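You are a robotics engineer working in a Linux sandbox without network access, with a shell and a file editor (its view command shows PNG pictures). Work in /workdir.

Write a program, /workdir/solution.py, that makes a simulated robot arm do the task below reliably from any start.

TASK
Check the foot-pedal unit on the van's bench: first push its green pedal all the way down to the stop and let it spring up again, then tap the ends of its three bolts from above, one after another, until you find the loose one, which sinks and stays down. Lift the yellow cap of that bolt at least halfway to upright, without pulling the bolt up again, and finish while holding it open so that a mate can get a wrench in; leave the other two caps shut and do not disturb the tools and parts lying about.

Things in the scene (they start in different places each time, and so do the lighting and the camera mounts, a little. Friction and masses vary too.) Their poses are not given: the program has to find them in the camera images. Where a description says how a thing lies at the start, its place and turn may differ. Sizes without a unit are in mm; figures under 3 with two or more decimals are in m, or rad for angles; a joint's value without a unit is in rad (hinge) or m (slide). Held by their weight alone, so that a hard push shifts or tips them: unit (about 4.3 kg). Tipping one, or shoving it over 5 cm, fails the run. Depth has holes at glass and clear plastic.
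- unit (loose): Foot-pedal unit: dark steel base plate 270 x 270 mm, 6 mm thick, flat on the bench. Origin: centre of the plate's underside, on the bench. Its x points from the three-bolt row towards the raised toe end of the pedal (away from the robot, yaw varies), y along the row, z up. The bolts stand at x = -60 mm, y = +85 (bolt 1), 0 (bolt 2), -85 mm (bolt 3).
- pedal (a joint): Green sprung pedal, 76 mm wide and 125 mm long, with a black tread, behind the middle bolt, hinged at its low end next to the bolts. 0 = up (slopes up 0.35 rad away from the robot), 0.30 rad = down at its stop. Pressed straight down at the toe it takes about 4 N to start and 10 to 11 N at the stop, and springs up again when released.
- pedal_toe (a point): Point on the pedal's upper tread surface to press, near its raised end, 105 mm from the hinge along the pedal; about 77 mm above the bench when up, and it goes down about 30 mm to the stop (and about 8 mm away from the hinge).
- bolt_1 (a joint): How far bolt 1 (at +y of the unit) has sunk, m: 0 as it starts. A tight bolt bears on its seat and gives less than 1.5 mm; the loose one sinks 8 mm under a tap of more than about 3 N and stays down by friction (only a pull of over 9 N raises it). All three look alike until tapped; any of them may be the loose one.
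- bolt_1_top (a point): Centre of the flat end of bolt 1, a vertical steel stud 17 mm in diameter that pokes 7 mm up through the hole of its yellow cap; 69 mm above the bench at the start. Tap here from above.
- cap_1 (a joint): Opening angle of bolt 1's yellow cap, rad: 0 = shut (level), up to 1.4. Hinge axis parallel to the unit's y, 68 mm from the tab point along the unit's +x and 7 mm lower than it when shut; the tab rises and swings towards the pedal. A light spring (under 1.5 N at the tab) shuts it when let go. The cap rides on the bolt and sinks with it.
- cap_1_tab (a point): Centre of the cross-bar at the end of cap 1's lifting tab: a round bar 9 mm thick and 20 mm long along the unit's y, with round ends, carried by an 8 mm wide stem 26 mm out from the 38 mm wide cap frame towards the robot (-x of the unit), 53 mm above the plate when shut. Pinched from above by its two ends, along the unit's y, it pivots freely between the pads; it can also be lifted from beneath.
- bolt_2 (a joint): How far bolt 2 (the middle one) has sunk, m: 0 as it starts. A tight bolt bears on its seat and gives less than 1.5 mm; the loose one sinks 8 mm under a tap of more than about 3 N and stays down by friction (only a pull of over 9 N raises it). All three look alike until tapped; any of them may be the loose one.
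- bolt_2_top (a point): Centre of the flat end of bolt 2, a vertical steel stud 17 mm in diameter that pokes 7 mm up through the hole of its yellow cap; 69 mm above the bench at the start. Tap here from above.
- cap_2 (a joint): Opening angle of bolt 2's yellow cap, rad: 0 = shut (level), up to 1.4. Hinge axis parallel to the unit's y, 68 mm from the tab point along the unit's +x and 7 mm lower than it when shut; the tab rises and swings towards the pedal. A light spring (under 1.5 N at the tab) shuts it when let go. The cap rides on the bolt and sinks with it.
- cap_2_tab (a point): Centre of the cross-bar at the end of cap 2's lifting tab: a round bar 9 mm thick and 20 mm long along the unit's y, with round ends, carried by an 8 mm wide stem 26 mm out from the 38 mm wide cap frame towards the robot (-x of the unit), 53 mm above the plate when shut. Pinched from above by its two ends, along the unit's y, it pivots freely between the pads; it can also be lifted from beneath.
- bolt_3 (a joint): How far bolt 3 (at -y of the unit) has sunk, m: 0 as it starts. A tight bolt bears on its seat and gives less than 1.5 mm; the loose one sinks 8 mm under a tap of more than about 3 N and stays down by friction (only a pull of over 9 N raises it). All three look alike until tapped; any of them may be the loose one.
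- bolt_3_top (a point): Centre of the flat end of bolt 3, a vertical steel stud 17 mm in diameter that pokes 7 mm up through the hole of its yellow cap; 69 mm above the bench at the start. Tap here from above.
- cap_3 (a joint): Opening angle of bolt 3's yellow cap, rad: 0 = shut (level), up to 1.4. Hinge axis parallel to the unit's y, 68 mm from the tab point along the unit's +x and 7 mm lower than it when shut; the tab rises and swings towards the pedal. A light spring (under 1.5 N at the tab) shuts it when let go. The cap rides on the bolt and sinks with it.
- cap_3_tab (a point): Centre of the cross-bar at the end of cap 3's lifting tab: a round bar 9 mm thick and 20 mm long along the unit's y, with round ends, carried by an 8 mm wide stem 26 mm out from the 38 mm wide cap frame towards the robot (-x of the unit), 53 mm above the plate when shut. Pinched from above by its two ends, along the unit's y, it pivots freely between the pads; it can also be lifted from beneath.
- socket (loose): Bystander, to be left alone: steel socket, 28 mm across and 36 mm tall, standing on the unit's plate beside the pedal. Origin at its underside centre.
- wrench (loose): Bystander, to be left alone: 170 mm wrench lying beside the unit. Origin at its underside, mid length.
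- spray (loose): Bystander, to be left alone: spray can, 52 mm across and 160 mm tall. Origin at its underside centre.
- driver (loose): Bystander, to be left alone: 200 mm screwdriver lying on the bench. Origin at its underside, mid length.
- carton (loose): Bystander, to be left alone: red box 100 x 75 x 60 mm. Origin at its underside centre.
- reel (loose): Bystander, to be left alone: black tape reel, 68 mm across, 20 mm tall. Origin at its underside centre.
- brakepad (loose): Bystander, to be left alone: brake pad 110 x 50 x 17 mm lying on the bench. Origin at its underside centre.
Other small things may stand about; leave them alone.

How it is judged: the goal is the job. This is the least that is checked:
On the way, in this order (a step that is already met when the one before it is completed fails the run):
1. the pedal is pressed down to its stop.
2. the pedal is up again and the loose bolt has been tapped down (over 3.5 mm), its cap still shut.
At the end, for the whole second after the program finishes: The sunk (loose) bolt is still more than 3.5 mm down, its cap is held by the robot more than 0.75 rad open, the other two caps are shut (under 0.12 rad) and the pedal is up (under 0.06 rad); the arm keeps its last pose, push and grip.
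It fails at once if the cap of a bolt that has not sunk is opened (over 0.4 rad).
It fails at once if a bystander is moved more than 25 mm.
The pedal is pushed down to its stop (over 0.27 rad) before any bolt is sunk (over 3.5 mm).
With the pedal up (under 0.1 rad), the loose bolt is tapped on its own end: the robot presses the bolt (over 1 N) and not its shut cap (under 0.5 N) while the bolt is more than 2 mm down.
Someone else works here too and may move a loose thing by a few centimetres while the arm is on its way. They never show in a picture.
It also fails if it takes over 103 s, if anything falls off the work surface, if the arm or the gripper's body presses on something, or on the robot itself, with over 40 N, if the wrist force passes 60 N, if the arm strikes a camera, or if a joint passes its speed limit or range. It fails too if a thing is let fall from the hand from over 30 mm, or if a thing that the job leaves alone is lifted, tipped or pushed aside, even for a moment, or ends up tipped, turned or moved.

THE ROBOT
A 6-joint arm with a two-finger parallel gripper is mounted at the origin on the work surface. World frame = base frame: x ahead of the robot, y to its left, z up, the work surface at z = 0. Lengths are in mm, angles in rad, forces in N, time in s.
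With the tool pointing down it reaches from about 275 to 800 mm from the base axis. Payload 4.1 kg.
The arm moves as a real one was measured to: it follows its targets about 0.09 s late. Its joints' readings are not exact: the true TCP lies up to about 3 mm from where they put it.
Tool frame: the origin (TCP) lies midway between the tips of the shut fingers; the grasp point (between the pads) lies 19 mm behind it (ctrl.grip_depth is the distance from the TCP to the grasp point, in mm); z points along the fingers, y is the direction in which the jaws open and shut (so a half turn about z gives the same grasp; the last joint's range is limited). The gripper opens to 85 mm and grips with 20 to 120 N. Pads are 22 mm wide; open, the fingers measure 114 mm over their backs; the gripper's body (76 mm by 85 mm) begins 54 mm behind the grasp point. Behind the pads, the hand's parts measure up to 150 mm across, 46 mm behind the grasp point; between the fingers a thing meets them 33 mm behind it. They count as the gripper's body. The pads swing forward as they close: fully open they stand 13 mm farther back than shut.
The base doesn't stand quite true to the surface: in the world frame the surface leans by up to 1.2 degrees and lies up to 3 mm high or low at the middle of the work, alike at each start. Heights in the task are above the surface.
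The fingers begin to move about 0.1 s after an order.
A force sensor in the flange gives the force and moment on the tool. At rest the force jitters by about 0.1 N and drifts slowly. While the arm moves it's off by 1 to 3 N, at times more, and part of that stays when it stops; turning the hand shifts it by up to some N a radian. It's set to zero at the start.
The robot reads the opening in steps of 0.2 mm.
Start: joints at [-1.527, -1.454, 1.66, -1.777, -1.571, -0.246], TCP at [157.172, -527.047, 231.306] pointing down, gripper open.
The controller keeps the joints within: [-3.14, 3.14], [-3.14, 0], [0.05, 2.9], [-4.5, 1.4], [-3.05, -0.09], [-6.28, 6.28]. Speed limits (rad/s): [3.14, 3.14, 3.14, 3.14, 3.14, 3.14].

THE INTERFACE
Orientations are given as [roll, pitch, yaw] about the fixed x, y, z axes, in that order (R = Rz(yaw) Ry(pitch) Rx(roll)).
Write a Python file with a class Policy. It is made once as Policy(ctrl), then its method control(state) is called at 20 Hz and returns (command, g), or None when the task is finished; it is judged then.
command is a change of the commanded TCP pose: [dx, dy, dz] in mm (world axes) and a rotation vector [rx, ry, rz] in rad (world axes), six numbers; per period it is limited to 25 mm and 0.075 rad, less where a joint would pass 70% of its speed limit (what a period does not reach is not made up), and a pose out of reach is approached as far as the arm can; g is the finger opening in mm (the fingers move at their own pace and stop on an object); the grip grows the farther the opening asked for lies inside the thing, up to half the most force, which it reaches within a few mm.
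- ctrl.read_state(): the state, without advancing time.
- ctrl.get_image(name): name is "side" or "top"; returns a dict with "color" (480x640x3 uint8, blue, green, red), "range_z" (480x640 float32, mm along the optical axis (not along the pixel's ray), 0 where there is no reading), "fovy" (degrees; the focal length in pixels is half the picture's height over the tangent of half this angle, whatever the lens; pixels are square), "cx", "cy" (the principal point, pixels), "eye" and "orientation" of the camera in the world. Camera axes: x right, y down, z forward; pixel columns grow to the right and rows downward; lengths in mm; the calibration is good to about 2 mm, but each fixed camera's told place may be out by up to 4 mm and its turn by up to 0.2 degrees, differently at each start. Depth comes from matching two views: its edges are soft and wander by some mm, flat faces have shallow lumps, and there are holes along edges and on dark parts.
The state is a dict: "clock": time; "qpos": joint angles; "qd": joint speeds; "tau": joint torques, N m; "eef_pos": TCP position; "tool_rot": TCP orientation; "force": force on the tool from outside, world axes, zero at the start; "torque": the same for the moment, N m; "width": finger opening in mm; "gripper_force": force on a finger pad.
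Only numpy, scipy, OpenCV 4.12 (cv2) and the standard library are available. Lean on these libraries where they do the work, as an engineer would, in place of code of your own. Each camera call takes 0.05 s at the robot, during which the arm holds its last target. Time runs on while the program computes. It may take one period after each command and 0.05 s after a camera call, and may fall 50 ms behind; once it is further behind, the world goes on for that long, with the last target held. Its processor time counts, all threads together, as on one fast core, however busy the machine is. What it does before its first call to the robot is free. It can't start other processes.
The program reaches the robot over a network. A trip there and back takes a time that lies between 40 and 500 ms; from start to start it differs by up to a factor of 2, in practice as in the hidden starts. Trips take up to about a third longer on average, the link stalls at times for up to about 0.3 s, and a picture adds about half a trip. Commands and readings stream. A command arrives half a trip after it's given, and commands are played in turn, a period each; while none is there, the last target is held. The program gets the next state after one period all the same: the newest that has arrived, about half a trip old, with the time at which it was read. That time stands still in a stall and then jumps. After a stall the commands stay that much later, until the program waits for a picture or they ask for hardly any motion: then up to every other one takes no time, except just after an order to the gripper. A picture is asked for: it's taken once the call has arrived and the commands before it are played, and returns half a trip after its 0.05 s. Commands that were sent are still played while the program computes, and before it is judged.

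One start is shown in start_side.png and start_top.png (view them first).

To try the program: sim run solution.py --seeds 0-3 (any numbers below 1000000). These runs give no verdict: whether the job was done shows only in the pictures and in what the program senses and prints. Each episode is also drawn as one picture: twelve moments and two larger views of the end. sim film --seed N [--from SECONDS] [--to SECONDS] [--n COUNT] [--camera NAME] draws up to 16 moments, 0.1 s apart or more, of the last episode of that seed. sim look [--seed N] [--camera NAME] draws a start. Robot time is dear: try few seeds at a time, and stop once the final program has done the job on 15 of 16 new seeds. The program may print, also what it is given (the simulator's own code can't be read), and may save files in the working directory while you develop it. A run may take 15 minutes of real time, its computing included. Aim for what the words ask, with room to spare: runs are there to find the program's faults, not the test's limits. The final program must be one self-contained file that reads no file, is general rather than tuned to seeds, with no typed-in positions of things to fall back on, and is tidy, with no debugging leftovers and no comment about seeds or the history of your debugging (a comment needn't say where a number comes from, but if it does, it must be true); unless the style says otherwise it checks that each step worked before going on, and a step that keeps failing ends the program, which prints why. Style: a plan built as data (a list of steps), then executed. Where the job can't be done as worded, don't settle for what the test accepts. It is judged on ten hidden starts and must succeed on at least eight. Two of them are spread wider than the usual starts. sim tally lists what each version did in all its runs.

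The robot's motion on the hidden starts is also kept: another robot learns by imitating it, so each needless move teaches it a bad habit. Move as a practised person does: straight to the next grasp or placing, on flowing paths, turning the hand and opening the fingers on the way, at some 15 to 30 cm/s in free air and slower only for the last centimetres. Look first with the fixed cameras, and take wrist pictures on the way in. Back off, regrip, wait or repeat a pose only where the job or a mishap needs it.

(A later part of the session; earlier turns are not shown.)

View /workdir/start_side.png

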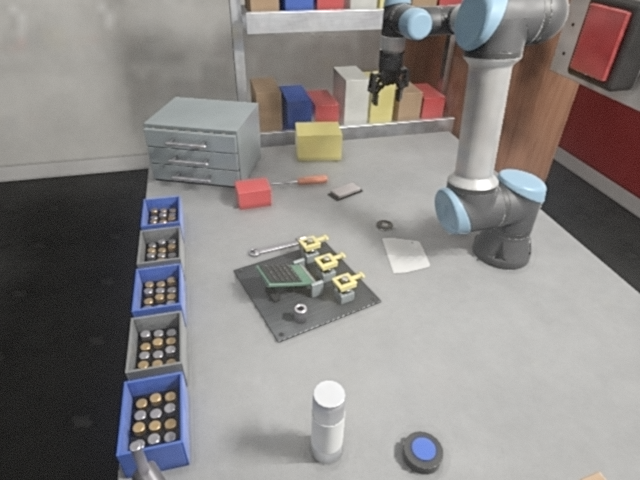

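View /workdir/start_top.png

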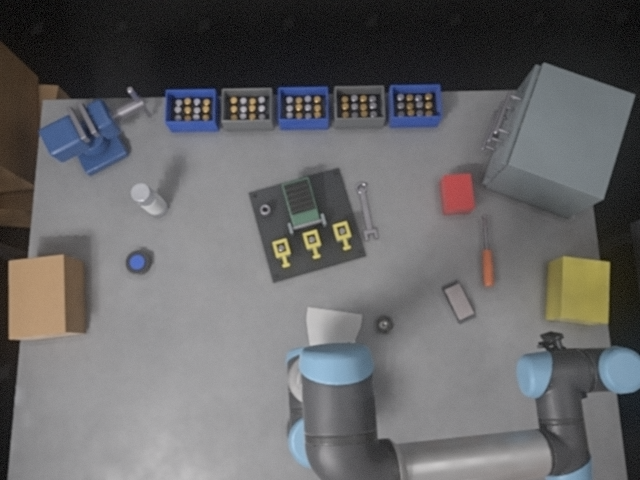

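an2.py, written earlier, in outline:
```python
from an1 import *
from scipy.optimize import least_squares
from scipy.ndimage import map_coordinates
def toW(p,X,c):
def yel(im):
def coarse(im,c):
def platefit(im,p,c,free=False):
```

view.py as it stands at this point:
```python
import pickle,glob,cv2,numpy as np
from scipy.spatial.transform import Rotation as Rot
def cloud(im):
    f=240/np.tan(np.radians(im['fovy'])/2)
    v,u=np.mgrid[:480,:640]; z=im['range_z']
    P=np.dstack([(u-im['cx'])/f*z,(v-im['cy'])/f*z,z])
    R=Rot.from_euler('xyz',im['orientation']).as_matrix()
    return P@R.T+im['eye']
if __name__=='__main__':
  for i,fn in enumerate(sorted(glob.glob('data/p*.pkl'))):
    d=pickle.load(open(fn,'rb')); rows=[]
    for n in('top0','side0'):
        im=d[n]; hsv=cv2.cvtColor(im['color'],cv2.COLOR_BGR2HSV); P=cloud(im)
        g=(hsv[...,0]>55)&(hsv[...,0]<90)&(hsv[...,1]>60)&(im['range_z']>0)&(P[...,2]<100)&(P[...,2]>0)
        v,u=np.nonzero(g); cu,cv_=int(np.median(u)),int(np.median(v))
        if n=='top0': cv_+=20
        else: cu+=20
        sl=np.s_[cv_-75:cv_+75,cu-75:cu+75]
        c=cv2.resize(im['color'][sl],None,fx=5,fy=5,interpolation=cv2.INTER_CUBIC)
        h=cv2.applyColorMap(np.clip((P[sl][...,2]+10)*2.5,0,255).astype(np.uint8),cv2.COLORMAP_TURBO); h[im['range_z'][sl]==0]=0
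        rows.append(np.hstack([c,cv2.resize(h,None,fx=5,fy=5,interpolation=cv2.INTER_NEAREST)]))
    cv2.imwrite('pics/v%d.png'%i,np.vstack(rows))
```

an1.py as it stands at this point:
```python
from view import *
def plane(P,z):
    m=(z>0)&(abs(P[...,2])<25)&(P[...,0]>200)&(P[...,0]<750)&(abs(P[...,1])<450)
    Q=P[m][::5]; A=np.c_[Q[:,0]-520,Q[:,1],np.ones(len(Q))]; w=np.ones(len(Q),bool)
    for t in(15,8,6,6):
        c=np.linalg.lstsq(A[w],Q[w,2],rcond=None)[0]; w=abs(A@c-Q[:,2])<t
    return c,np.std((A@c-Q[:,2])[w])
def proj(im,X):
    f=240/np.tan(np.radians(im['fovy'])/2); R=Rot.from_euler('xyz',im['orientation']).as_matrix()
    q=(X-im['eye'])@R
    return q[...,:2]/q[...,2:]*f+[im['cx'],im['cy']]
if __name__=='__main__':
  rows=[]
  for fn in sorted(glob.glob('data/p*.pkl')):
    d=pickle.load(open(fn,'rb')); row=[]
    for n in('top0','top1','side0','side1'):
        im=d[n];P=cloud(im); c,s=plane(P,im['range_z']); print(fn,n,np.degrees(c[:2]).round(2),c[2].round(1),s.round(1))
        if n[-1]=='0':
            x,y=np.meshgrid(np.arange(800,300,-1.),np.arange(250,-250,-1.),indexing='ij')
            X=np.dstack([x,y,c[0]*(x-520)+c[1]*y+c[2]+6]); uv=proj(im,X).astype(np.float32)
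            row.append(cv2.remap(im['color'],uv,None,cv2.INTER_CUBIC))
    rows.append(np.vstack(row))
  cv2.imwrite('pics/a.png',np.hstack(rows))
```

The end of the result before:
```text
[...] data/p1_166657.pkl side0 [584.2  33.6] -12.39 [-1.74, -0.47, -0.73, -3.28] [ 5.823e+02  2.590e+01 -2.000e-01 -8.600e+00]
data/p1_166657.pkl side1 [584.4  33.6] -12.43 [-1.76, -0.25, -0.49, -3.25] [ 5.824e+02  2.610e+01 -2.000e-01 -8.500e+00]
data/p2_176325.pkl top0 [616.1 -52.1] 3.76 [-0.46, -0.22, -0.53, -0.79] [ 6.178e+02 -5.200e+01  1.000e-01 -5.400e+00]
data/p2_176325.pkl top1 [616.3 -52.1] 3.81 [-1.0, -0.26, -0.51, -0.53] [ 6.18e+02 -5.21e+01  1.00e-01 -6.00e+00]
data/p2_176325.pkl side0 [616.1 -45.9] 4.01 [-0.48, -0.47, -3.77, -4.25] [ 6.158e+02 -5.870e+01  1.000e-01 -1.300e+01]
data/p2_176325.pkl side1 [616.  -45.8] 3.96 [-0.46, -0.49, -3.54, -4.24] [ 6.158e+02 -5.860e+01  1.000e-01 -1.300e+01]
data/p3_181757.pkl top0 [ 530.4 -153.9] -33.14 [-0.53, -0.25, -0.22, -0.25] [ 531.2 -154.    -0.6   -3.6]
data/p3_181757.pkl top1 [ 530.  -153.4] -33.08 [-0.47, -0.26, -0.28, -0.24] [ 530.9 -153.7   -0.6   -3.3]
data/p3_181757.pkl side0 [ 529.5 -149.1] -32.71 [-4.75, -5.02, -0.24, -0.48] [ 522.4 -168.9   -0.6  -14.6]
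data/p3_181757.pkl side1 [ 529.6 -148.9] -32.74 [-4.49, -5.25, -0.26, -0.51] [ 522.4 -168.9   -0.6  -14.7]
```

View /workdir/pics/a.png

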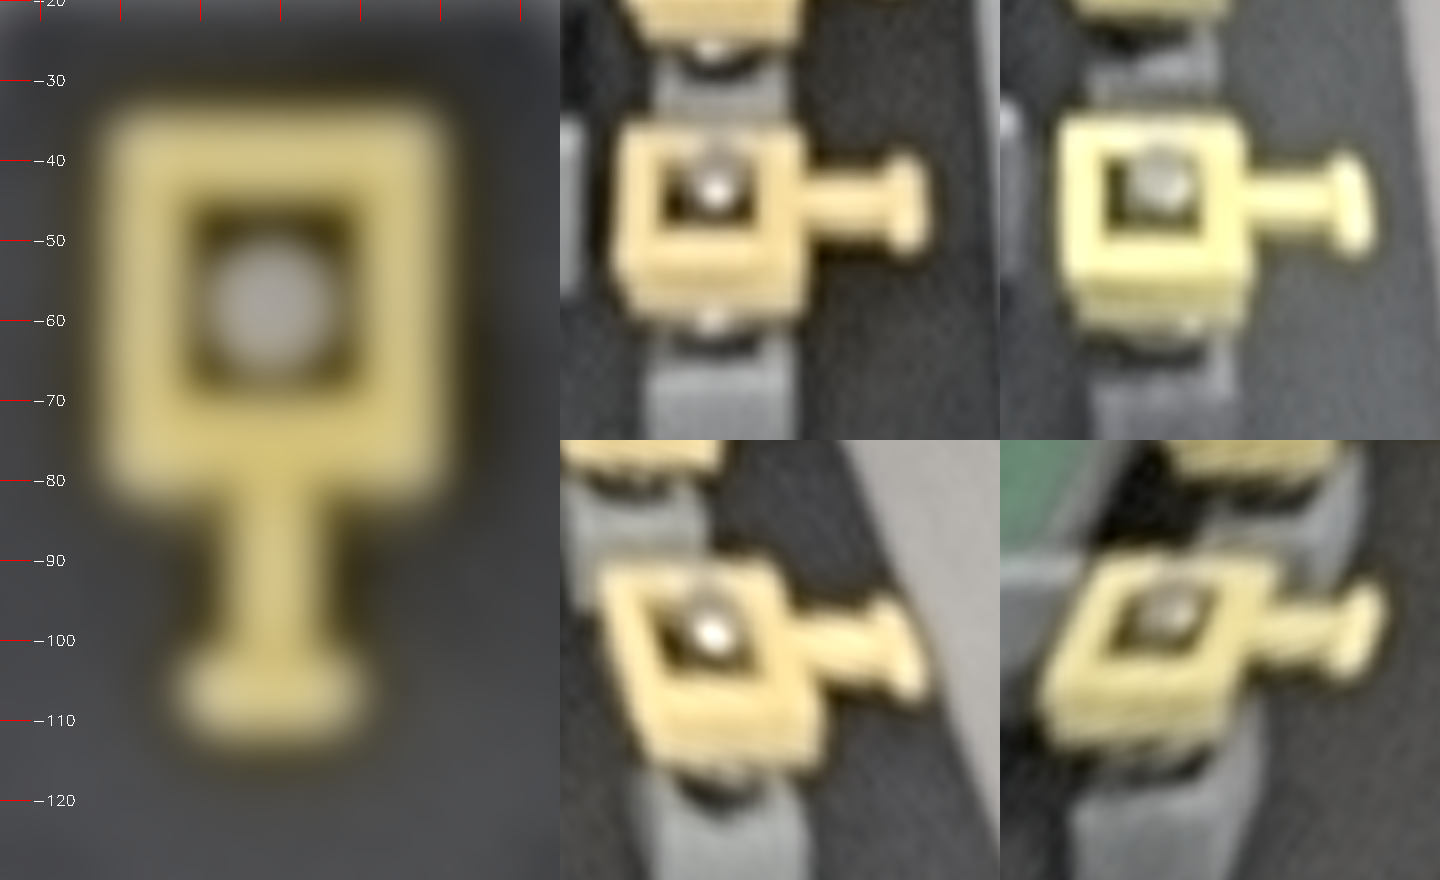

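```bash
cd /workdir; cat > an3.py <<'E'
from an2 import *
def cast(im,O,A,boxes,u0,v0,w,h,ss=3):
    f=240/np.tan(np.radians(im['fovy'])/2); R=Rot.from_euler('xyz',im['orientation']).as_matrix()
    v,u=(np.mgrid[:h*ss,:w*ss]+.5)/ss-.5
    r=np.dstack([(u+u0-im['cx'])/f,(v+v0-im['cy'])/f,np.ones_like(u)])@R.T@A.T; e=A@(im['eye']-O)
    best=np.full(u.shape,1e9);lab=np.zeros(u.shape,int)
    for lo,hi,y in boxes:
        a=(np.array(lo)-e)/r;b=(np.array(hi)-e)/r;n=np.minimum(a,b);tn=n.max(2);tf=np.maximum(a,b).min(2)
        m=(tn<tf)&(tn<best);best[m]=tn[m];lab[m]=(1+n.argmax(2)[m])*y
    return [cv2.resize((lab==k).astype(np.float32),(w,h),interpolation=cv2.INTER_AREA) for k in(1,2,3)]
def boxes(s):
    x0,x1,W,h0,h1,hw,zb,tab=s[:8]
    return [((x0,-W,zb),(h0,W,62),1),((h1,-W,zb),(x1,W,62),1),((h0,-W,zb),(h1,-hw,62),1),((h0,hw,zb),(h1,W,62),1),
      ((tab,-4,56),(x0,4,62),1),((tab-4,-9,55),(tab+4,9,63),1),((-7.5,-7.5,30),(7.5,7.5,69),0)]
c=np.array([np.radians(.25),np.radians(-.45),0]);D=[]
for fn in sorted(glob.glob('data/p*.pkl')):
    d=pickle.load(open(fn,'rb'));p0=coarse(d['top0'],c)
    for n in('top','side'):
        im=d[n+'0'];p,r=platefit(im,p0,c);Y=(yel(im)+yel(d[n+'1']))/2
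        for yb in(85,0,-85): D.append((im,p,yb,Y))
from scipy.ndimage import shift as shf
def one(k,s,show=False):
    im,p,yb,Y=D[k];O=toW(p,[-60,yb,0],c);A=toW(p,np.eye(3),c)-toW(p,np.zeros(3),c)
    uv=proj(im,toW(p,[[-60+x,yb+y,z] for x in(-60,32) for y in(-24,24) for z in(44,66)],c))
    u0,v0=np.floor(uv.min(0)).astype(int);w,h=np.ceil(uv.max(0)).astype(int)-[u0,v0]
    T=[cv2.GaussianBlur(t,(0,0),s[8]) for t in cast(im,O,A,boxes(s),u0,v0,w,h,5)];y=Y[v0:v0+h,u0:u0+w];d=np.zeros(2)
    for it in range(5):
        S=[shf(t,d[::-1],order=3) for t in T];M=np.stack([t.ravel() for t in S]+[np.ones(w*h)],1)
        g=np.linalg.lstsq(M,y.ravel(),rcond=None)[0];m=(M@g).reshape(h,w);gy,gx=np.gradient(m)
        d-=np.linalg.lstsq(np.c_[M,gx.ravel(),gy.ravel()],(y-m).ravel(),rcond=None)[0][-2:]
    if show: print(k,d.round(2),g.round(0),np.std(y-m).round(1)); return cv2.resize(np.vstack([y,m,(y-m)*2+60]),(200,540),interpolation=cv2.INTER_NEAREST)
    return (y-m).ravel()
s=np.array([-22,24,19,-11,13,11,48,-48,1.0])
for it in range(4):
    F=lambda s:np.concatenate([one(k,s) for k in range(len(D))])
    st=np.r_[[.7]*8,.05];r=F(s);J=np.stack([(F(s+e)-F(s-e))/2 for e in np.diag(st)],1)
    s=s-np.linalg.lstsq(J,r,rcond=None)[0]*st;print(s.round(2),r.std())
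I=[one(k,s,True) for k in range(len(D))]
cv2.imwrite('pics/a.png',np.clip(np.vstack([np.hstack(I[:9]),np.hstack(I[15:])])*2,0,255).astype(np.uint8))
# pedal side view
out=[]
for k in range(3,24,6):
    im,p,_,_=D[k];x,z=np.meshgrid(np.arange(140,-40,-.25),np.arange(110,0,-.25))
    a=cv2.remap(im['color'],proj(im,toW(p,np.dstack([x,x*0+38,z]),c)).astype(np.float32),None,cv2.INTER_CUBIC)
    for X in range(140,-40,-20): cv2.line(a,((140-X)*4,420),((140-X)*4,440),(0,0,255));cv2.putText(a,str(X),((140-X)*4,415),0,.4,(0,255,255))
    for Z in range(0,110,20): cv2.line(a,(0,(110-Z)*4),(20,(110-Z)*4),(0,0,255));cv2.putText(a,str(Z),(22,(110-Z)*4),0,.4,(0,255,255))
    out.append(a)
cv2.imwrite('pics/b.png',np.vstack([np.hstack(out[:2]),np.hstack(out[2:])]))
E
time python3 an3.py
```

View /workdir/pics/a.png

View /workdir/pics/b.png

```text
[-22.43  23.53  19.5  -10.27  13.53  10.81  49.07 -47.97   1.78] 7.619726510867167
[-21.07  23.97  19.36  -9.64  14.78  11.84  49.84 -47.21   2.08] 4.813703425933308
[-20.87  24.09  19.44 -10.13  15.07  11.62  50.3  -47.19   2.12] 4.334778299450937
[-20.82  24.18  19.4  -10.47  15.23  11.73  51.15 -47.41   2.18] 4.253506705992499
0 [-0.12 -0.24] [ 7.  9. 95. -2.] 2.3
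1 [-0.2 -0.2] [ -30. -135.  102.   -2.] 1.9
2 [-0.23 -0.14] [ -2. 130.  94.  -2.] 2.2
3 [-0.17  0.02] [-8. 71. 74.  2.] 2.8
4 [ 0.07 -0.1 ] [-225.   72.   77.    1.] 2.7
5 [-0.07 -0.24] [-537.   81.   67.   -2.] 3.0
6 [-0.1   0.24] [  1.  62. 133.  -4.] 3.2
7 [-0.13  0.04] [ 31.  23. 131.  -4.] 3.4
8 [-0.17 -0.03] [ 54. 289. 123.  -5.] 3.0
9 [ 0.02 -0.03] [91. 80. 90. -3.] 3.2
10 [0.18 0.11] [131.  85.  89.  -2.] 3.2
11 [ 0.02 -0.1 ] [52. 85. 85. -2.] 3.4
12 [-0.32  0.08] [-14. -10. 107.  -3.] 2.4
13 [-0.33 -0.22] [ 20.  80. 103.  -2.] 2.2
14 [-0.41  0.12] [ -9.  27. 103.  -2.] 2.8
15 [-1.1   0.56] [-38.  73.  84.   4.] 7.1
16 [-1.13  0.73] [-82.  74.  84.   6.] 8.5
17 [-0.86  0.79] [-47.  81.  78.   3.] 2.8
18 [-0.34 -0.01] [ 13.  94. 111.  -1.] 2.4
19 [-0.32  0.01] [ 12.  87. 113.  -1.] 4.1
20 [-0.35  0.15] [-22. 215. 113.  -1.] 4.1
21 [ 1.09 -0.68] [ 0. 68. 88.  1.] 3.3
22 [ 1.33 -0.35] [-36.  62.  84.   6.] 8.0
23 [ 1.39 -0.27] [-62.  63.  81.   5.] 7.7

real	0m38.202s
user	0m38.857s
sys	0m0.220s
```

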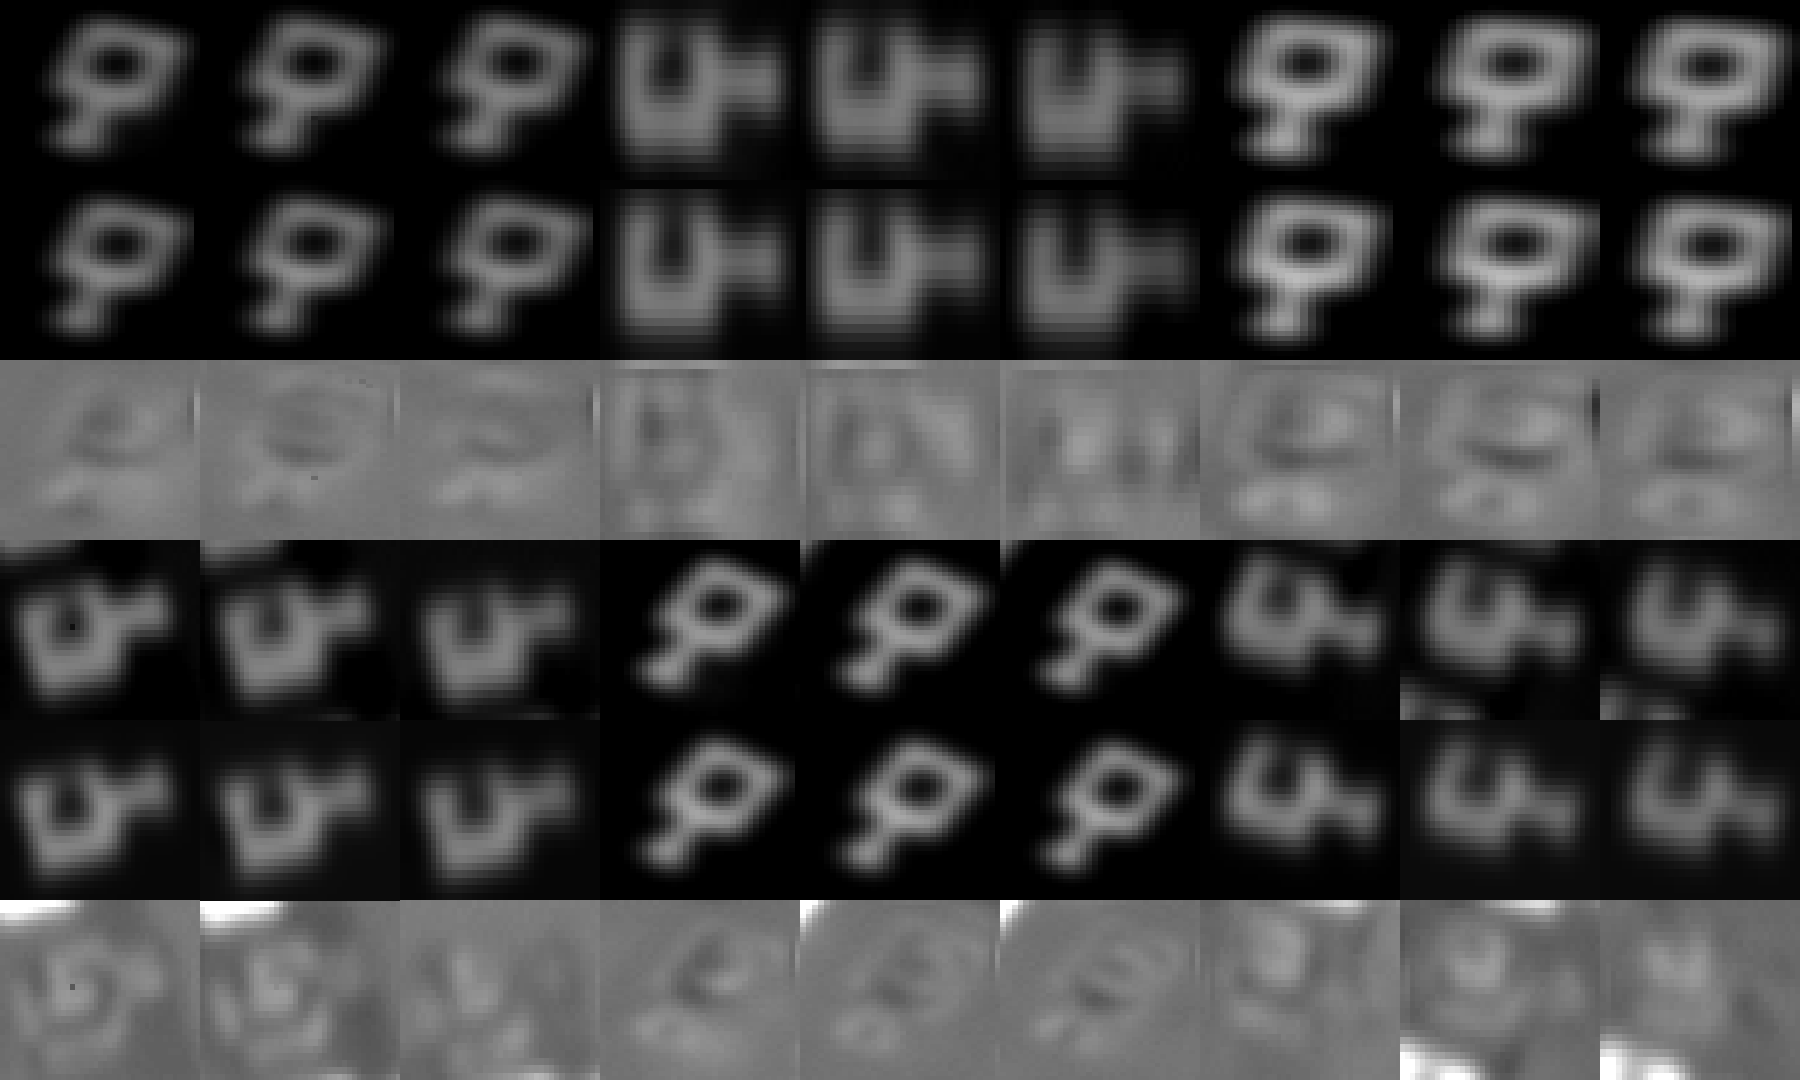

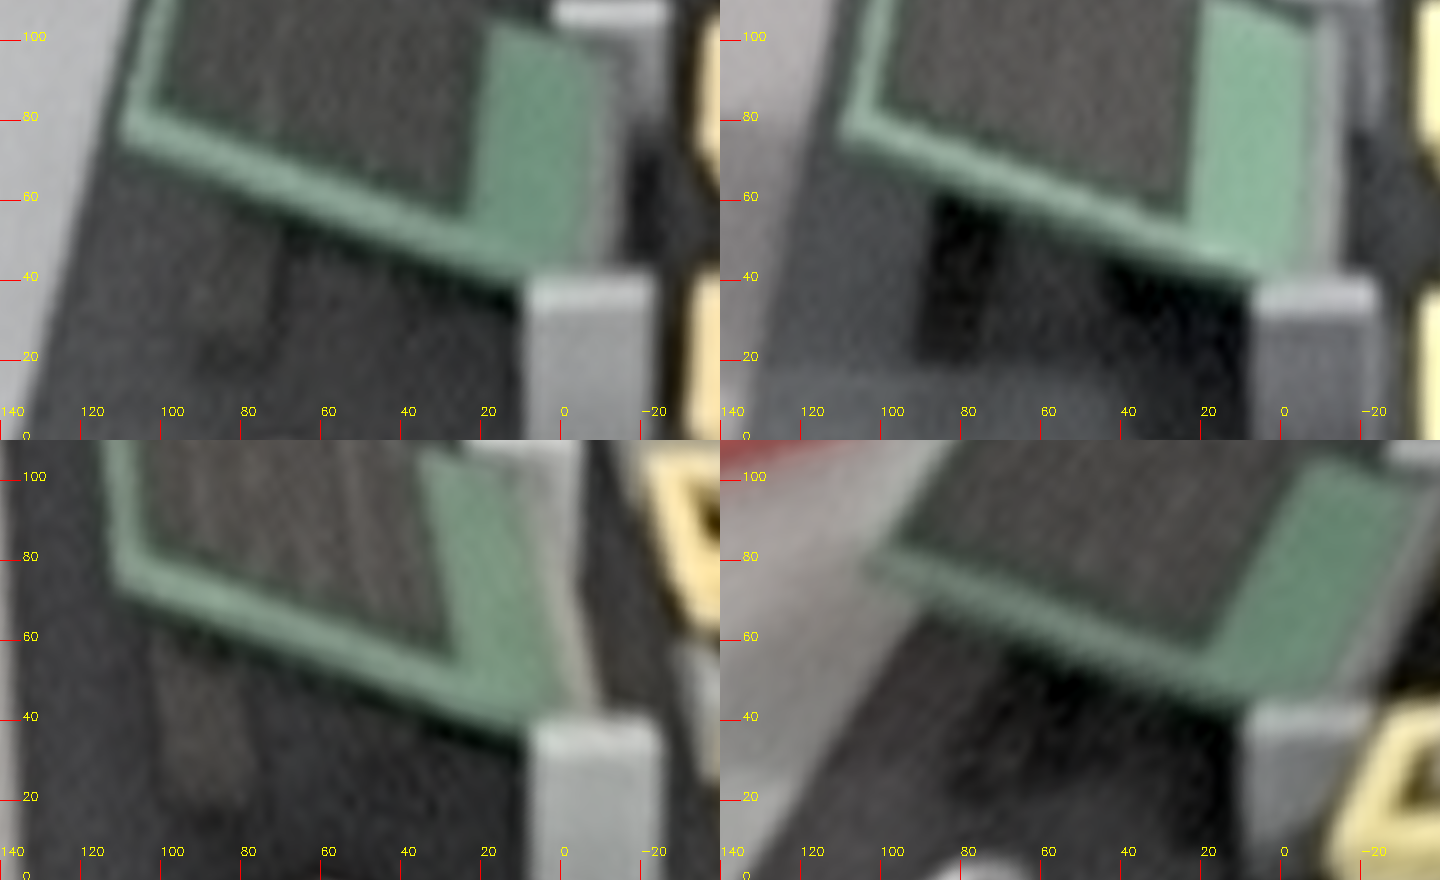

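```bash
cd /workdir; cat > core.py <<'E'
import cv2
import numpy as np
from scipy.interpolate import BSpline
from scipy.optimize import least_squares
from scipy.spatial.transform import Rotation

DT = 0.05
BOLT_X, BOLT_YS, BOLT_TOP, BOLT_TRAVEL = -60.0, (85.0, 0.0, -85.0), 69.0, 8.0
CAP_TOP = 62.0
CAP_BOXES = np.array([
    [(-21, -19, 50), (-10.5, 19, 62)], [(15, -19, 50), (24.5, 19, 62)],
    [(-10.5, -19, 50), (15, -11.5, 62)], [(-10.5, 11.5, 50), (15, 19, 62)],
    [(-47, -4, 56), (-21, 4, 62)], [(-51, -9, 55), (-43, 9, 63)],
    [(-7.5, -7.5, 30), (7.5, 7.5, 69)]], float)
CHROMA_BLUR = 2.1

class Failure(Exception):
    pass

class Frame:
    def __init__(self, bench, x, y, yaw):
        self.bench, self.pose = bench, np.array([x, y, yaw], float)
        up = np.array([-bench[0], -bench[1], 1.0])
        up /= np.linalg.norm(up)
        ahead = np.array([np.cos(yaw), np.sin(yaw), 0.0])
        ahead -= up * (ahead @ up)
        ahead /= np.linalg.norm(ahead)
        self.axes = np.array([ahead, np.cross(up, ahead), up])
        self.origin = np.array([x, y, bench @ [x, y, 1.0]])

    def world(self, points):
        return np.asarray(points, float) @ self.axes + self.origin

    def local(self, points):
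        return (np.asarray(points, float) - self.origin) @ self.axes.T

class Picture:
    def __init__(self, image):
        self.color = image["color"].astype(np.float32)
        self.depth = image["range_z"]
        self.eye = np.asarray(image["eye"], float)
        self.rot = Rotation.from_euler("xyz", image["orientation"]).as_matrix()
        self.focal = self.depth.shape[0] / 2 / np.tan(np.radians(image["fovy"]) / 2)
        self.centre = np.array([image["cx"], image["cy"]])
        blue, green, red = cv2.split(self.color)
        self.yellow = np.minimum(green, red) - blue
        self.green = green - np.maximum(red, blue)

    def project(self, points):
        seen = (points - self.eye) @ self.rot
        return seen[..., :2] / seen[..., 2:] * self.focal + self.centre

    def rays(self, u, v):
        x, y = (u - self.centre[0]) / self.focal, (v - self.centre[1]) / self.focal
        return np.stack([x, y, np.ones_like(x)], -1) @ self.rot.T

    def cloud(self, stride):
        v, u = np.nonzero(self.depth[::stride, ::stride])
        v, u = v * stride, u * stride
        return self.eye + self.rays(u, v) * self.depth[v, u][:, None]

    def sample(self, channel, points):
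        return cv2.remap(channel, self.project(points).astype(np.float32), None, cv2.INTER_LINEAR)

    def window(self, points, margin):
        uv = self.project(points.reshape(-1, 3))
        size = self.depth.shape[::-1]
        return (np.clip(uv.min(0) - margin, 0, size).astype(int), np.clip(uv.max(0) + margin, 0, size).astype(int))

def fit_bench(picture):
    points = picture.cloud(5)
    reach = np.hypot(points[:, 0], points[:, 1])
    points = points[(reach > 250) & (reach < 800) & (points[:, 0] > 150) & (abs(points[:, 2]) < 30)]
    design = np.c_[points[:, :2], np.ones(len(points))]
    keep = np.ones(len(points), bool)
    for tolerance in (15, 8, 6, 6):
        plane = np.linalg.lstsq(design[keep], points[keep, 2], rcond=None)[0]
        keep = abs(design @ plane - points[:, 2]) < tolerance
    return plane

def search_unit(picture, bench, centre, reach, yaws):
    cell, half = 4.0, 32
    offsets = np.arange(-reach - half * cell, reach + half * cell + 1, cell)
    x, y = np.meshgrid(centre[0] + offsets, centre[1] + offsets, indexing="ij")
    z = bench[0] * x + bench[1] * y + bench[2] + CAP_TOP - 3
    plan = picture.sample(picture.yellow, np.dstack([x, y, z])).clip(0, 150)
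    plan += np.random.default_rng(0).normal(0, 4, plan.shape).astype(np.float32)
    best = (-1.0, None)
    for yaw in yaws:
        turn = np.array([[np.cos(yaw), np.sin(yaw)], [-np.sin(yaw), np.cos(yaw)]])
        fine = np.zeros((4 * (2 * half + 1),) * 2, np.float32)
        for bolt_y in BOLT_YS:
            for (x0, y0, _), (x1, y1, _) in CAP_BOXES[:-1]:
                corners = (np.array([(x0, y0), (x1, y0), (x1, y1), (x0, y1)]) + (0, bolt_y)) @ turn
                cv2.fillConvexPoly(fine, np.rint(corners[:, ::-1] * 4 / cell + len(fine) / 2 - 0.5).astype(np.int32), 1.0)
        template = cv2.GaussianBlur(cv2.resize(fine, None, fx=0.25, fy=0.25, interpolation=cv2.INTER_AREA), (0, 0), 1.3)
        _, score, _, (j, i) = cv2.minMaxLoc(cv2.matchTemplate(plan, template, cv2.TM_CCOEFF_NORMED))
        if score > best[0]:
            middle = np.array([x[i + half, 0], y[0, j + half]])
            best = (score, Frame(bench, *(middle - BOLT_X * turn[0]), yaw))
    return best

def render(picture, eye, axes, boxes, low, high):
    v, u = np.mgrid[2 * low[1]:2 * high[1], 2 * low[0]:2 * high[0]] / 2 - 0.25
    rays = (picture.rays(u, v) @ axes.T).transpose(2, 0, 1)
    nearest, hit, face = np.full(u.shape, np.inf), np.full(u.shape, -1), np.zeros(u.shape, int)
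    for index, box in enumerate(boxes):
        a, b = (box - eye)[:, :, None, None] / rays
        enter, leave = np.minimum(a, b), np.maximum(a, b).min(0)
        distance = enter.max(0)
        front = (distance < leave) & (distance < nearest)
        nearest[front], hit[front], face[front] = distance[front], index, enter[:, front].argmax(0)
    return hit, face

def refine_unit(picture, unit, sunk=(0, 0, 0)):
    seats = np.array([(BOLT_X, y, -s) for y, s in zip(BOLT_YS, sunk)])
    bounds = np.array([(x, y, z) for x in (-52, 25) for y in (-19, 19) for z in (50, 62)])
    low, high = picture.window(unit.world(seats[:, None] + bounds), 7)
    seen = picture.yellow[low[1]:high[1], low[0]:high[0]]
    layers = np.zeros((3,) + seen.shape, np.float32)
    for layer, seat in zip(layers, seats):
        a, b = picture.window(unit.world(seat + bounds), 2)
        hit, face = render(picture, unit.local(picture.eye) - seat, unit.axes, CAP_BOXES, a, b)
        shade = ((hit >= 0) & (hit < len(CAP_BOXES) - 1)) * np.where(face == 2, 1.0, 0.9)
        a, b = a - low, b - low
        layer[a[1]:b[1], a[0]:b[0]] = cv2.resize(shade, tuple(b - a), interpolation=cv2.INTER_AREA)
        layer[:] = cv2.GaussianBlur(layer, (0, 0), CHROMA_BLUR)
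    near = layers.sum(0) > 0.01
    middles = seats + (-8, 0, CAP_TOP)
    drawn = picture.project(unit.world(middles))
    v, u = np.nonzero(near)
    from scipy.ndimage import map_coordinates
    def residual(p):
        shifts = picture.project(Frame(unit.bench, *(unit.pose + p[:3] * (1, 1, 0.01))).world(middles)) - drawn
        model = sum(gain * map_coordinates(layer, [v - dv, u - du], order=1)
                    for gain, layer, (du, dv) in zip(p[3:6], layers, shifts))
        return model + p[6] - seen[near]
    gain = np.percentile(seen[near], 95)
    fit = least_squares(residual, [0.1, 0.1, 0.1, gain, gain, gain, 0], loss="soft_l1", f_scale=5, x_scale=[1,1,1,10,10,10,5], ftol=1e-4, max_nfev=15)
    misfit = np.sqrt(np.mean(fit.fun ** 2)) / np.std(seen[near])
    return Frame(unit.bench, *(unit.pose + fit.x[:3] * (1, 1, 0.01))), misfit, fit.x[3:]

def timed_path(points, speed, start_speed=0.0, end_speed=0.0, accel=700.0):
    points = np.asarray(points, float)
    degree = min(3, len(points) - 1)
    knots = np.r_[np.zeros(degree), np.linspace(0, 1, len(points) - degree + 1), np.ones(degree)]
    curve = BSpline(knots, points, degree)(np.linspace(0, 1, 300))
    chords = np.diff(curve, axis=0)
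    lengths = np.linalg.norm(chords, axis=1) + 1e-9
    along = np.cumsum(lengths) - lengths / 2
    bend = np.linalg.norm(np.gradient(chords / lengths[:, None], along, axis=0), axis=1)
    cap = np.minimum(speed ** 2, accel / (bend + 1e-9))
    cap = np.minimum(cap, np.minimum(start_speed ** 2 + 2 * accel * along, end_speed ** 2 + 2 * accel * (lengths.sum() - along)))
    squared = (cap[None] + 2 * accel * abs(along[:, None] - along[None])).min(1)
    times = np.r_[0, np.cumsum(lengths / np.sqrt(squared))]
    ticks = np.linspace(0, times[-1], int(np.ceil(times[-1] / DT)) + 1)[1:]
    return np.column_stack([np.interp(ticks, times, c) for c in curve.T])
E
cat > t1.py <<'E'
from core import *
import pickle,glob,time
for fn in sorted(glob.glob('data/p*.pkl')):
    d=pickle.load(open(fn,'rb'));P={k:Picture(v) for k,v in d.items()}
    t=time.process_time();bs=[fit_bench(P[k]) for k in('top0','side0')];b=np.mean(bs,0);print(fn,[(np.degrees(x[:2]).round(2),(x@[550,0,1]).round(1)) for x in bs],time.process_time()-t)
    b=np.array([.004,-.008,-2.2])
    for k in P:
        t=time.process_time();s,u=search_unit(P[k],b,(500,0),360,np.radians(np.arange(-80,81,5)));t1=time.process_time()
        o=[]
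        for i in range(2):
            u,m,g=refine_unit(P[k],u);o.append((u.pose*[1,1,57.3]).round(2))
        print(k,round(s,2),o,round(m,2),g.round(0),round(t1-t,3),round(time.process_time()-t1,3))
E
python3 t1.py
cat > exp1_tail.py <<'E'
import pickle,time
class Policy:
    def __init__(s,ctrl):
        s.c=ctrl;s.log=[];s.pics=[];s.g=85;s.gen=s.run();s.tag=''
        st=ctrl.read_state();s.cmd=np.array(st['eef_pos']);s.rot=Rotation.from_euler('xyz',st['tool_rot'])
    def pic(s,n):
        im=s.c.get_image(n);s.pics.append((s.tag,n,im,s.cmd.copy(),s.rot.as_matrix(),s.c.read_state()));return Picture(im)
    def control(s,st):
        s.st=st;s.log.append((s.tag,st,s.cmd.copy(),s.g))
        try: return next(s.gen)
        except StopIteration:
            pickle.dump((s.log,s.pics,s.u.bench,s.u.pose),open('/workdir/data/e_%d.pkl'%(s.pics[0][2]['eye'][0]*1000),'wb'));return None
    def to(s,p,r=None):
        d=p-s.cmd;s.cmd=np.array(p);w=np.zeros(3)
        if r is not None: w=(r*s.rot.inv()).as_rotvec();s.rot=r
        return np.r_[d,w],s.g
    def go(s,pts,v=280,rot=None,**k):
        P=timed_path([s.cmd]+list(pts),v,**k);r0=s.rot
        for i,p in enumerate(P):
            f=(i+1)/len(P);f=f*f*(3-2*f)
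            yield s.to(p,None if rot is None else Rotation.from_rotvec((rot*r0.inv()).as_rotvec()*f)*r0)
    def wait(s,n):
        for i in range(n): yield s.to(s.cmd)
    def press(s,v,lead,F,zmin):
        f0=s.st['force'][2]
        while s.st['force'][2]-f0<F and s.cmd[2]>zmin:
            z=max(s.cmd[2]-v*DT,min(s.cmd[2],s.st['eef_pos'][2]-lead));yield s.to(np.r_[s.cmd[:2],z])
    def run(s):
        a,b=s.pic('top'),s.pic('side');bench=(fit_bench(a)+fit_bench(b))/2
        u=search_unit(a,bench,(500,0),360,np.radians(np.arange(-80,81,5)))[1];u=refine_unit(a,u)[0];u0=refine_unit(b,u)[0];print(u.pose,u0.pose)
        s.g=0;s.tag='fly'
        R=lambda u:Rotation.from_matrix((u.axes*[[1],[-1],[-1]]).T)
        h=u.world([80,0,125]);yield from s.go([np.r_[(s.cmd[:2]+h[:2])/2,231],np.r_[h[:2],220],h],rot=R(u))
        s.tag='hover';p=s.pic('side');s.pic('top');yield from s.wait(4);s.pic('side')
        u=search_unit(p,bench,u.world([-60,0,0]),80,u.pose[2]+np.radians(np.arange(-20,21,5)))[1];u=refine_unit(p,u)[0];s.u=u;print(u.pose)
        s.tag='ped';yield from s.go([u.world([78,0,100]),u.world([78,0,88])],100,rot=R(u),end_speed=25)
        yield from s.go([u.world([84,0,56])],25,start_speed=25)
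        s.tag='ped2';yield from s.wait(10);yield from s.press(5,1.5,9,35);yield from s.wait(10);s.pic('side')
        s.tag='up';yield from s.go([u.world([78,0,95])],80)
        for y in BOLT_YS:
            s.tag='mv';yield from s.go([s.cmd+[0,0,15],u.world([-60,y,110]),u.world([-60,y,76])],200)
            s.pic('side');s.tag='tap%d'%y;yield from s.wait(6);yield from s.press(8,2,9,55);yield from s.wait(10)
            if s.cmd[2]<u.world([-60,y,63])[2]: s.pic('side');break
        s.g=40;s.tag='pre';zt=s.st['eef_pos'][2]-u.world([-60,y,61])[2];print('dz',zt)
        yield from s.go([u.world([-60,y,85]),u.world([-107,y,85]),u.world([-107,y,42+zt])],100)
        s.pic('side');s.pic('top');yield from s.wait(6);s.tag='close';f0=s.st['force'].copy();s.g=32
        while s.g>17 and s.st['gripper_force']<8:
            s.g-=.15;fy=(s.st['force']-f0)@u.axes[1]
            yield s.to(s.cmd+u.axes[1]*np.clip(np.sign(fy)*max(abs(fy)-1,0)*.03,-.2,.2))
        yield from s.wait(10);s.tag='lift';p0=s.cmd.copy()
        for t in np.linspace(0,1,70):
            th=1.1*t*t*(3-2*t)
            yield s.to(p0+np.array([68-68*np.cos(th)+7*np.sin(th),0,68*np.sin(th)+7*np.cos(th)-7])@u.axes)
        yield from s.wait(10);s.tag='end';s.pic('side');s.pic('top')
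E
cat core.py exp1_tail.py > exp1.py
```

```text
data/p0_189583.pkl [(array([ 0.11, -0.51]), np.float64(-0.6)), (array([ 0.22, -0.61]), np.float64(-0.9))] 0.0026165300000000613
top0 0.95 [array([546.09, -63.3 , -14.96]), array([546.2 , -63.16, -14.91])] 0.19 [80. 84. 85. -1.] 0.03 0.15
side0 0.86 [array([542.59, -60.02, -15.  ]), array([542.94, -60.27, -14.96])] 0.22 [74. 76. 66.  1.] 0.056 0.146
top1 0.95 [array([546.14, -63.3 , -14.95]), array([546.41, -63.14, -14.93])] 0.19 [80. 84. 85. -1.] 0.055 0.159
side1 0.86 [array([542.6 , -60.  , -14.96]), array([543.02, -60.18, -14.89])] 0.22 [74. 76. 67.  1.] 0.056 0.143
data/p1_166657.pkl [(array([ 0.35, -0.17]), np.float64(-0.2)), (array([ 0.13, -0.44]), np.float64(0.6))] 0.002334119999999995
top0 0.94 [array([579.81,  45.16, -10.08]), array([580.13,  44.86, -10.17])] 0.34 [108. 113. 114.  -2.] 0.055 0.143
side0 0.88 [array([583.42,  37.24, -10.21]), array([583.69,  37.03, -10.37])] 0.32 [80. 85. 84. -1.] 0.055 0.16
top1 0.94 [array([579.45,  45.27, -10.03]), array([579.92,  44.95, -10.11])] 0.36 [108. 112. 114.  -2.] 0.05 0.129
side1 0.88 [array([583.41,  37.4 , -10.08]), array([583.67,  37.12, -10.16])] 0.34 [80. 85. 84. -1.] 0.054 0.161
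data/p2_176325.pkl [(array([ 0.47, -0.42]), np.float64(8.4)), (array([ 0.5 , -0.36]), np.float64(-3.6))] 0.0025106399999996754
top0 0.95 [array([616.26, -50.65,   4.81]), array([616.69, -50.63,   4.66])] 0.23 [89. 91. 86. -1.] 0.055 0.154
side0 0.87 [array([616.22, -40.1 ,   5.01]), array([616.56, -40.93,   4.97])] 0.32 [74. 77. 75.  2.] 0.051 0.168
top1 0.95 [array([616.22, -50.62,   4.83]), array([616.5 , -50.63,   4.61])] 0.23 [90. 91. 86. -1.] 0.054 0.153
side1 0.87 [array([616.24, -40.07,   5.04]), array([616.77, -40.88,   5.03])] 0.31 [74. 78. 75.  2.] 0.055 0.167
data/p3_181757.pkl [(array([ 0.21, -0.41]), np.float64(3.4)), (array([-0.09, -0.39]), np.float64(-1.4))] 0.006529089999999904
top0 0.96 [array([ 529.33, -154.41,  -34.6 ]), array([ 529.57, -154.35,  -34.37])] 0.23 [ 99. 100.  98.   0.] 0.054 0.17
side0 0.86 [array([ 525.17, -150.81,  -34.62]), array([ 525.16, -151.18,  -34.18])] 0.27 [73. 74. 69.  1.] 0.054 0.16
top1 0.96 [array([ 529.29, -154.38,  -34.57]), array([ 529.6 , -154.38,  -34.37])] 0.23 [ 98. 101.  99.   0.] 0.051 0.175
side1 0.86 [array([ 525.19, -150.95,  -34.43]), array([ 525.21, -151.28,  -34.11])] 0.26 [73. 74. 70.  1.] 0.054 0.154
```

```bash
cd /workdir; sed -i 's/layers = np.zeros((3,) + seen.shape, np.float32)/layers = np.zeros((3,) + seen.shape)/' core.py; python3 t1.py; cat core.py exp1_tail.py > exp1.py
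```

```text
data/p0_189583.pkl [(array([ 0.11, -0.51]), np.float64(-0.6)), (array([ 0.22, -0.61]), np.float64(-0.9))] 0.0026251600000000153
top0 0.95 [array([546.85, -62.13, -14.33]), array([546.81, -62.17, -14.39])] 0.17 [80. 84. 84. -1.] 0.027 0.085
side0 0.86 [array([543.94, -60.9 , -14.4 ]), array([544.11, -60.92, -14.33])] 0.18 [75. 74. 67.  1.] 0.055 0.073
top1 0.95 [array([546.87, -62.13, -14.33]), array([546.81, -62.17, -14.38])] 0.17 [80. 84. 84. -1.] 0.055 0.095
side1 0.86 [array([543.95, -60.88, -14.37]), array([544.1 , -60.93, -14.33])] 0.18 [75. 74. 67.  1.] 0.055 0.067
data/p1_166657.pkl [(array([ 0.35, -0.17]), np.float64(-0.2)), (array([ 0.13, -0.44]), np.float64(0.6))] 0.002396390000000137
top0 0.94 [array([580.92,  41.12, -12.55]), array([580.91,  41.23, -12.45])] 0.16 [113. 114. 115.  -2.] 0.054 0.089
side0 0.88 [array([583.69,  33.42, -12.45]), array([583.79,  33.27, -12.42])] 0.16 [85. 88. 84. -1.] 0.054 0.082
top1 0.94 [array([580.94,  41.12, -12.55]), array([580.93,  41.22, -12.45])] 0.16 [113. 114. 115.  -2.] 0.054 0.089
side1 0.88 [array([583.69,  33.41, -12.46]), array([583.67,  33.33, -12.4 ])] 0.16 [85. 88. 84. -1.] 0.054 0.082
data/p2_176325.pkl [(array([ 0.47, -0.42]), np.float64(8.4)), (array([ 0.5 , -0.36]), np.float64(-3.6))] 0.00646283999999997
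top0 0.95 [array([617.3 , -51.26,   3.7 ]), array([617.34, -51.2 ,   3.75])] 0.18 [88. 91. 86. -1.] 0.054 0.091
side0 0.87 [array([616.72, -44.97,   3.64]), array([616.96, -44.67,   3.86])] 0.22 [76. 79. 74.  2.] 0.05 0.088
top1 0.95 [array([617.26, -51.24,   3.71]), array([617.28, -51.24,   3.72])] 0.18 [88. 91. 86. -1.] 0.054 0.103
side1 0.87 [array([616.69, -44.99,   3.62]), array([616.92, -44.67,   3.85])] 0.22 [76. 79. 74.  2.] 0.05 0.088
data/p3_181757.pkl [(array([ 0.21, -0.41]), np.float64(3.4)), (array([-0.09, -0.39]), np.float64(-1.4))] 0.00641171000000007
top0 0.96 [array([ 530.92, -153.36,  -33.11]), array([ 530.92, -153.36,  -33.14])] 0.16 [ 99. 100.  97.   0.] 0.05 0.095
side0 0.86 [array([ 526.25, -152.48,  -32.95]), array([ 526.21, -152.09,  -32.92])] 0.18 [74. 75. 70.  1.] 0.054 0.075
top1 0.96 [array([ 530.93, -153.36,  -33.12]), array([ 530.92, -153.36,  -33.14])] 0.16 [ 99. 101.  98.   0.] 0.054 0.095
side1 0.86 [array([ 526.24, -152.47,  -32.95]), array([ 526.2 , -152.11,  -32.92])] 0.18 [74. 75. 70.  1.] 0.05 0.078
```

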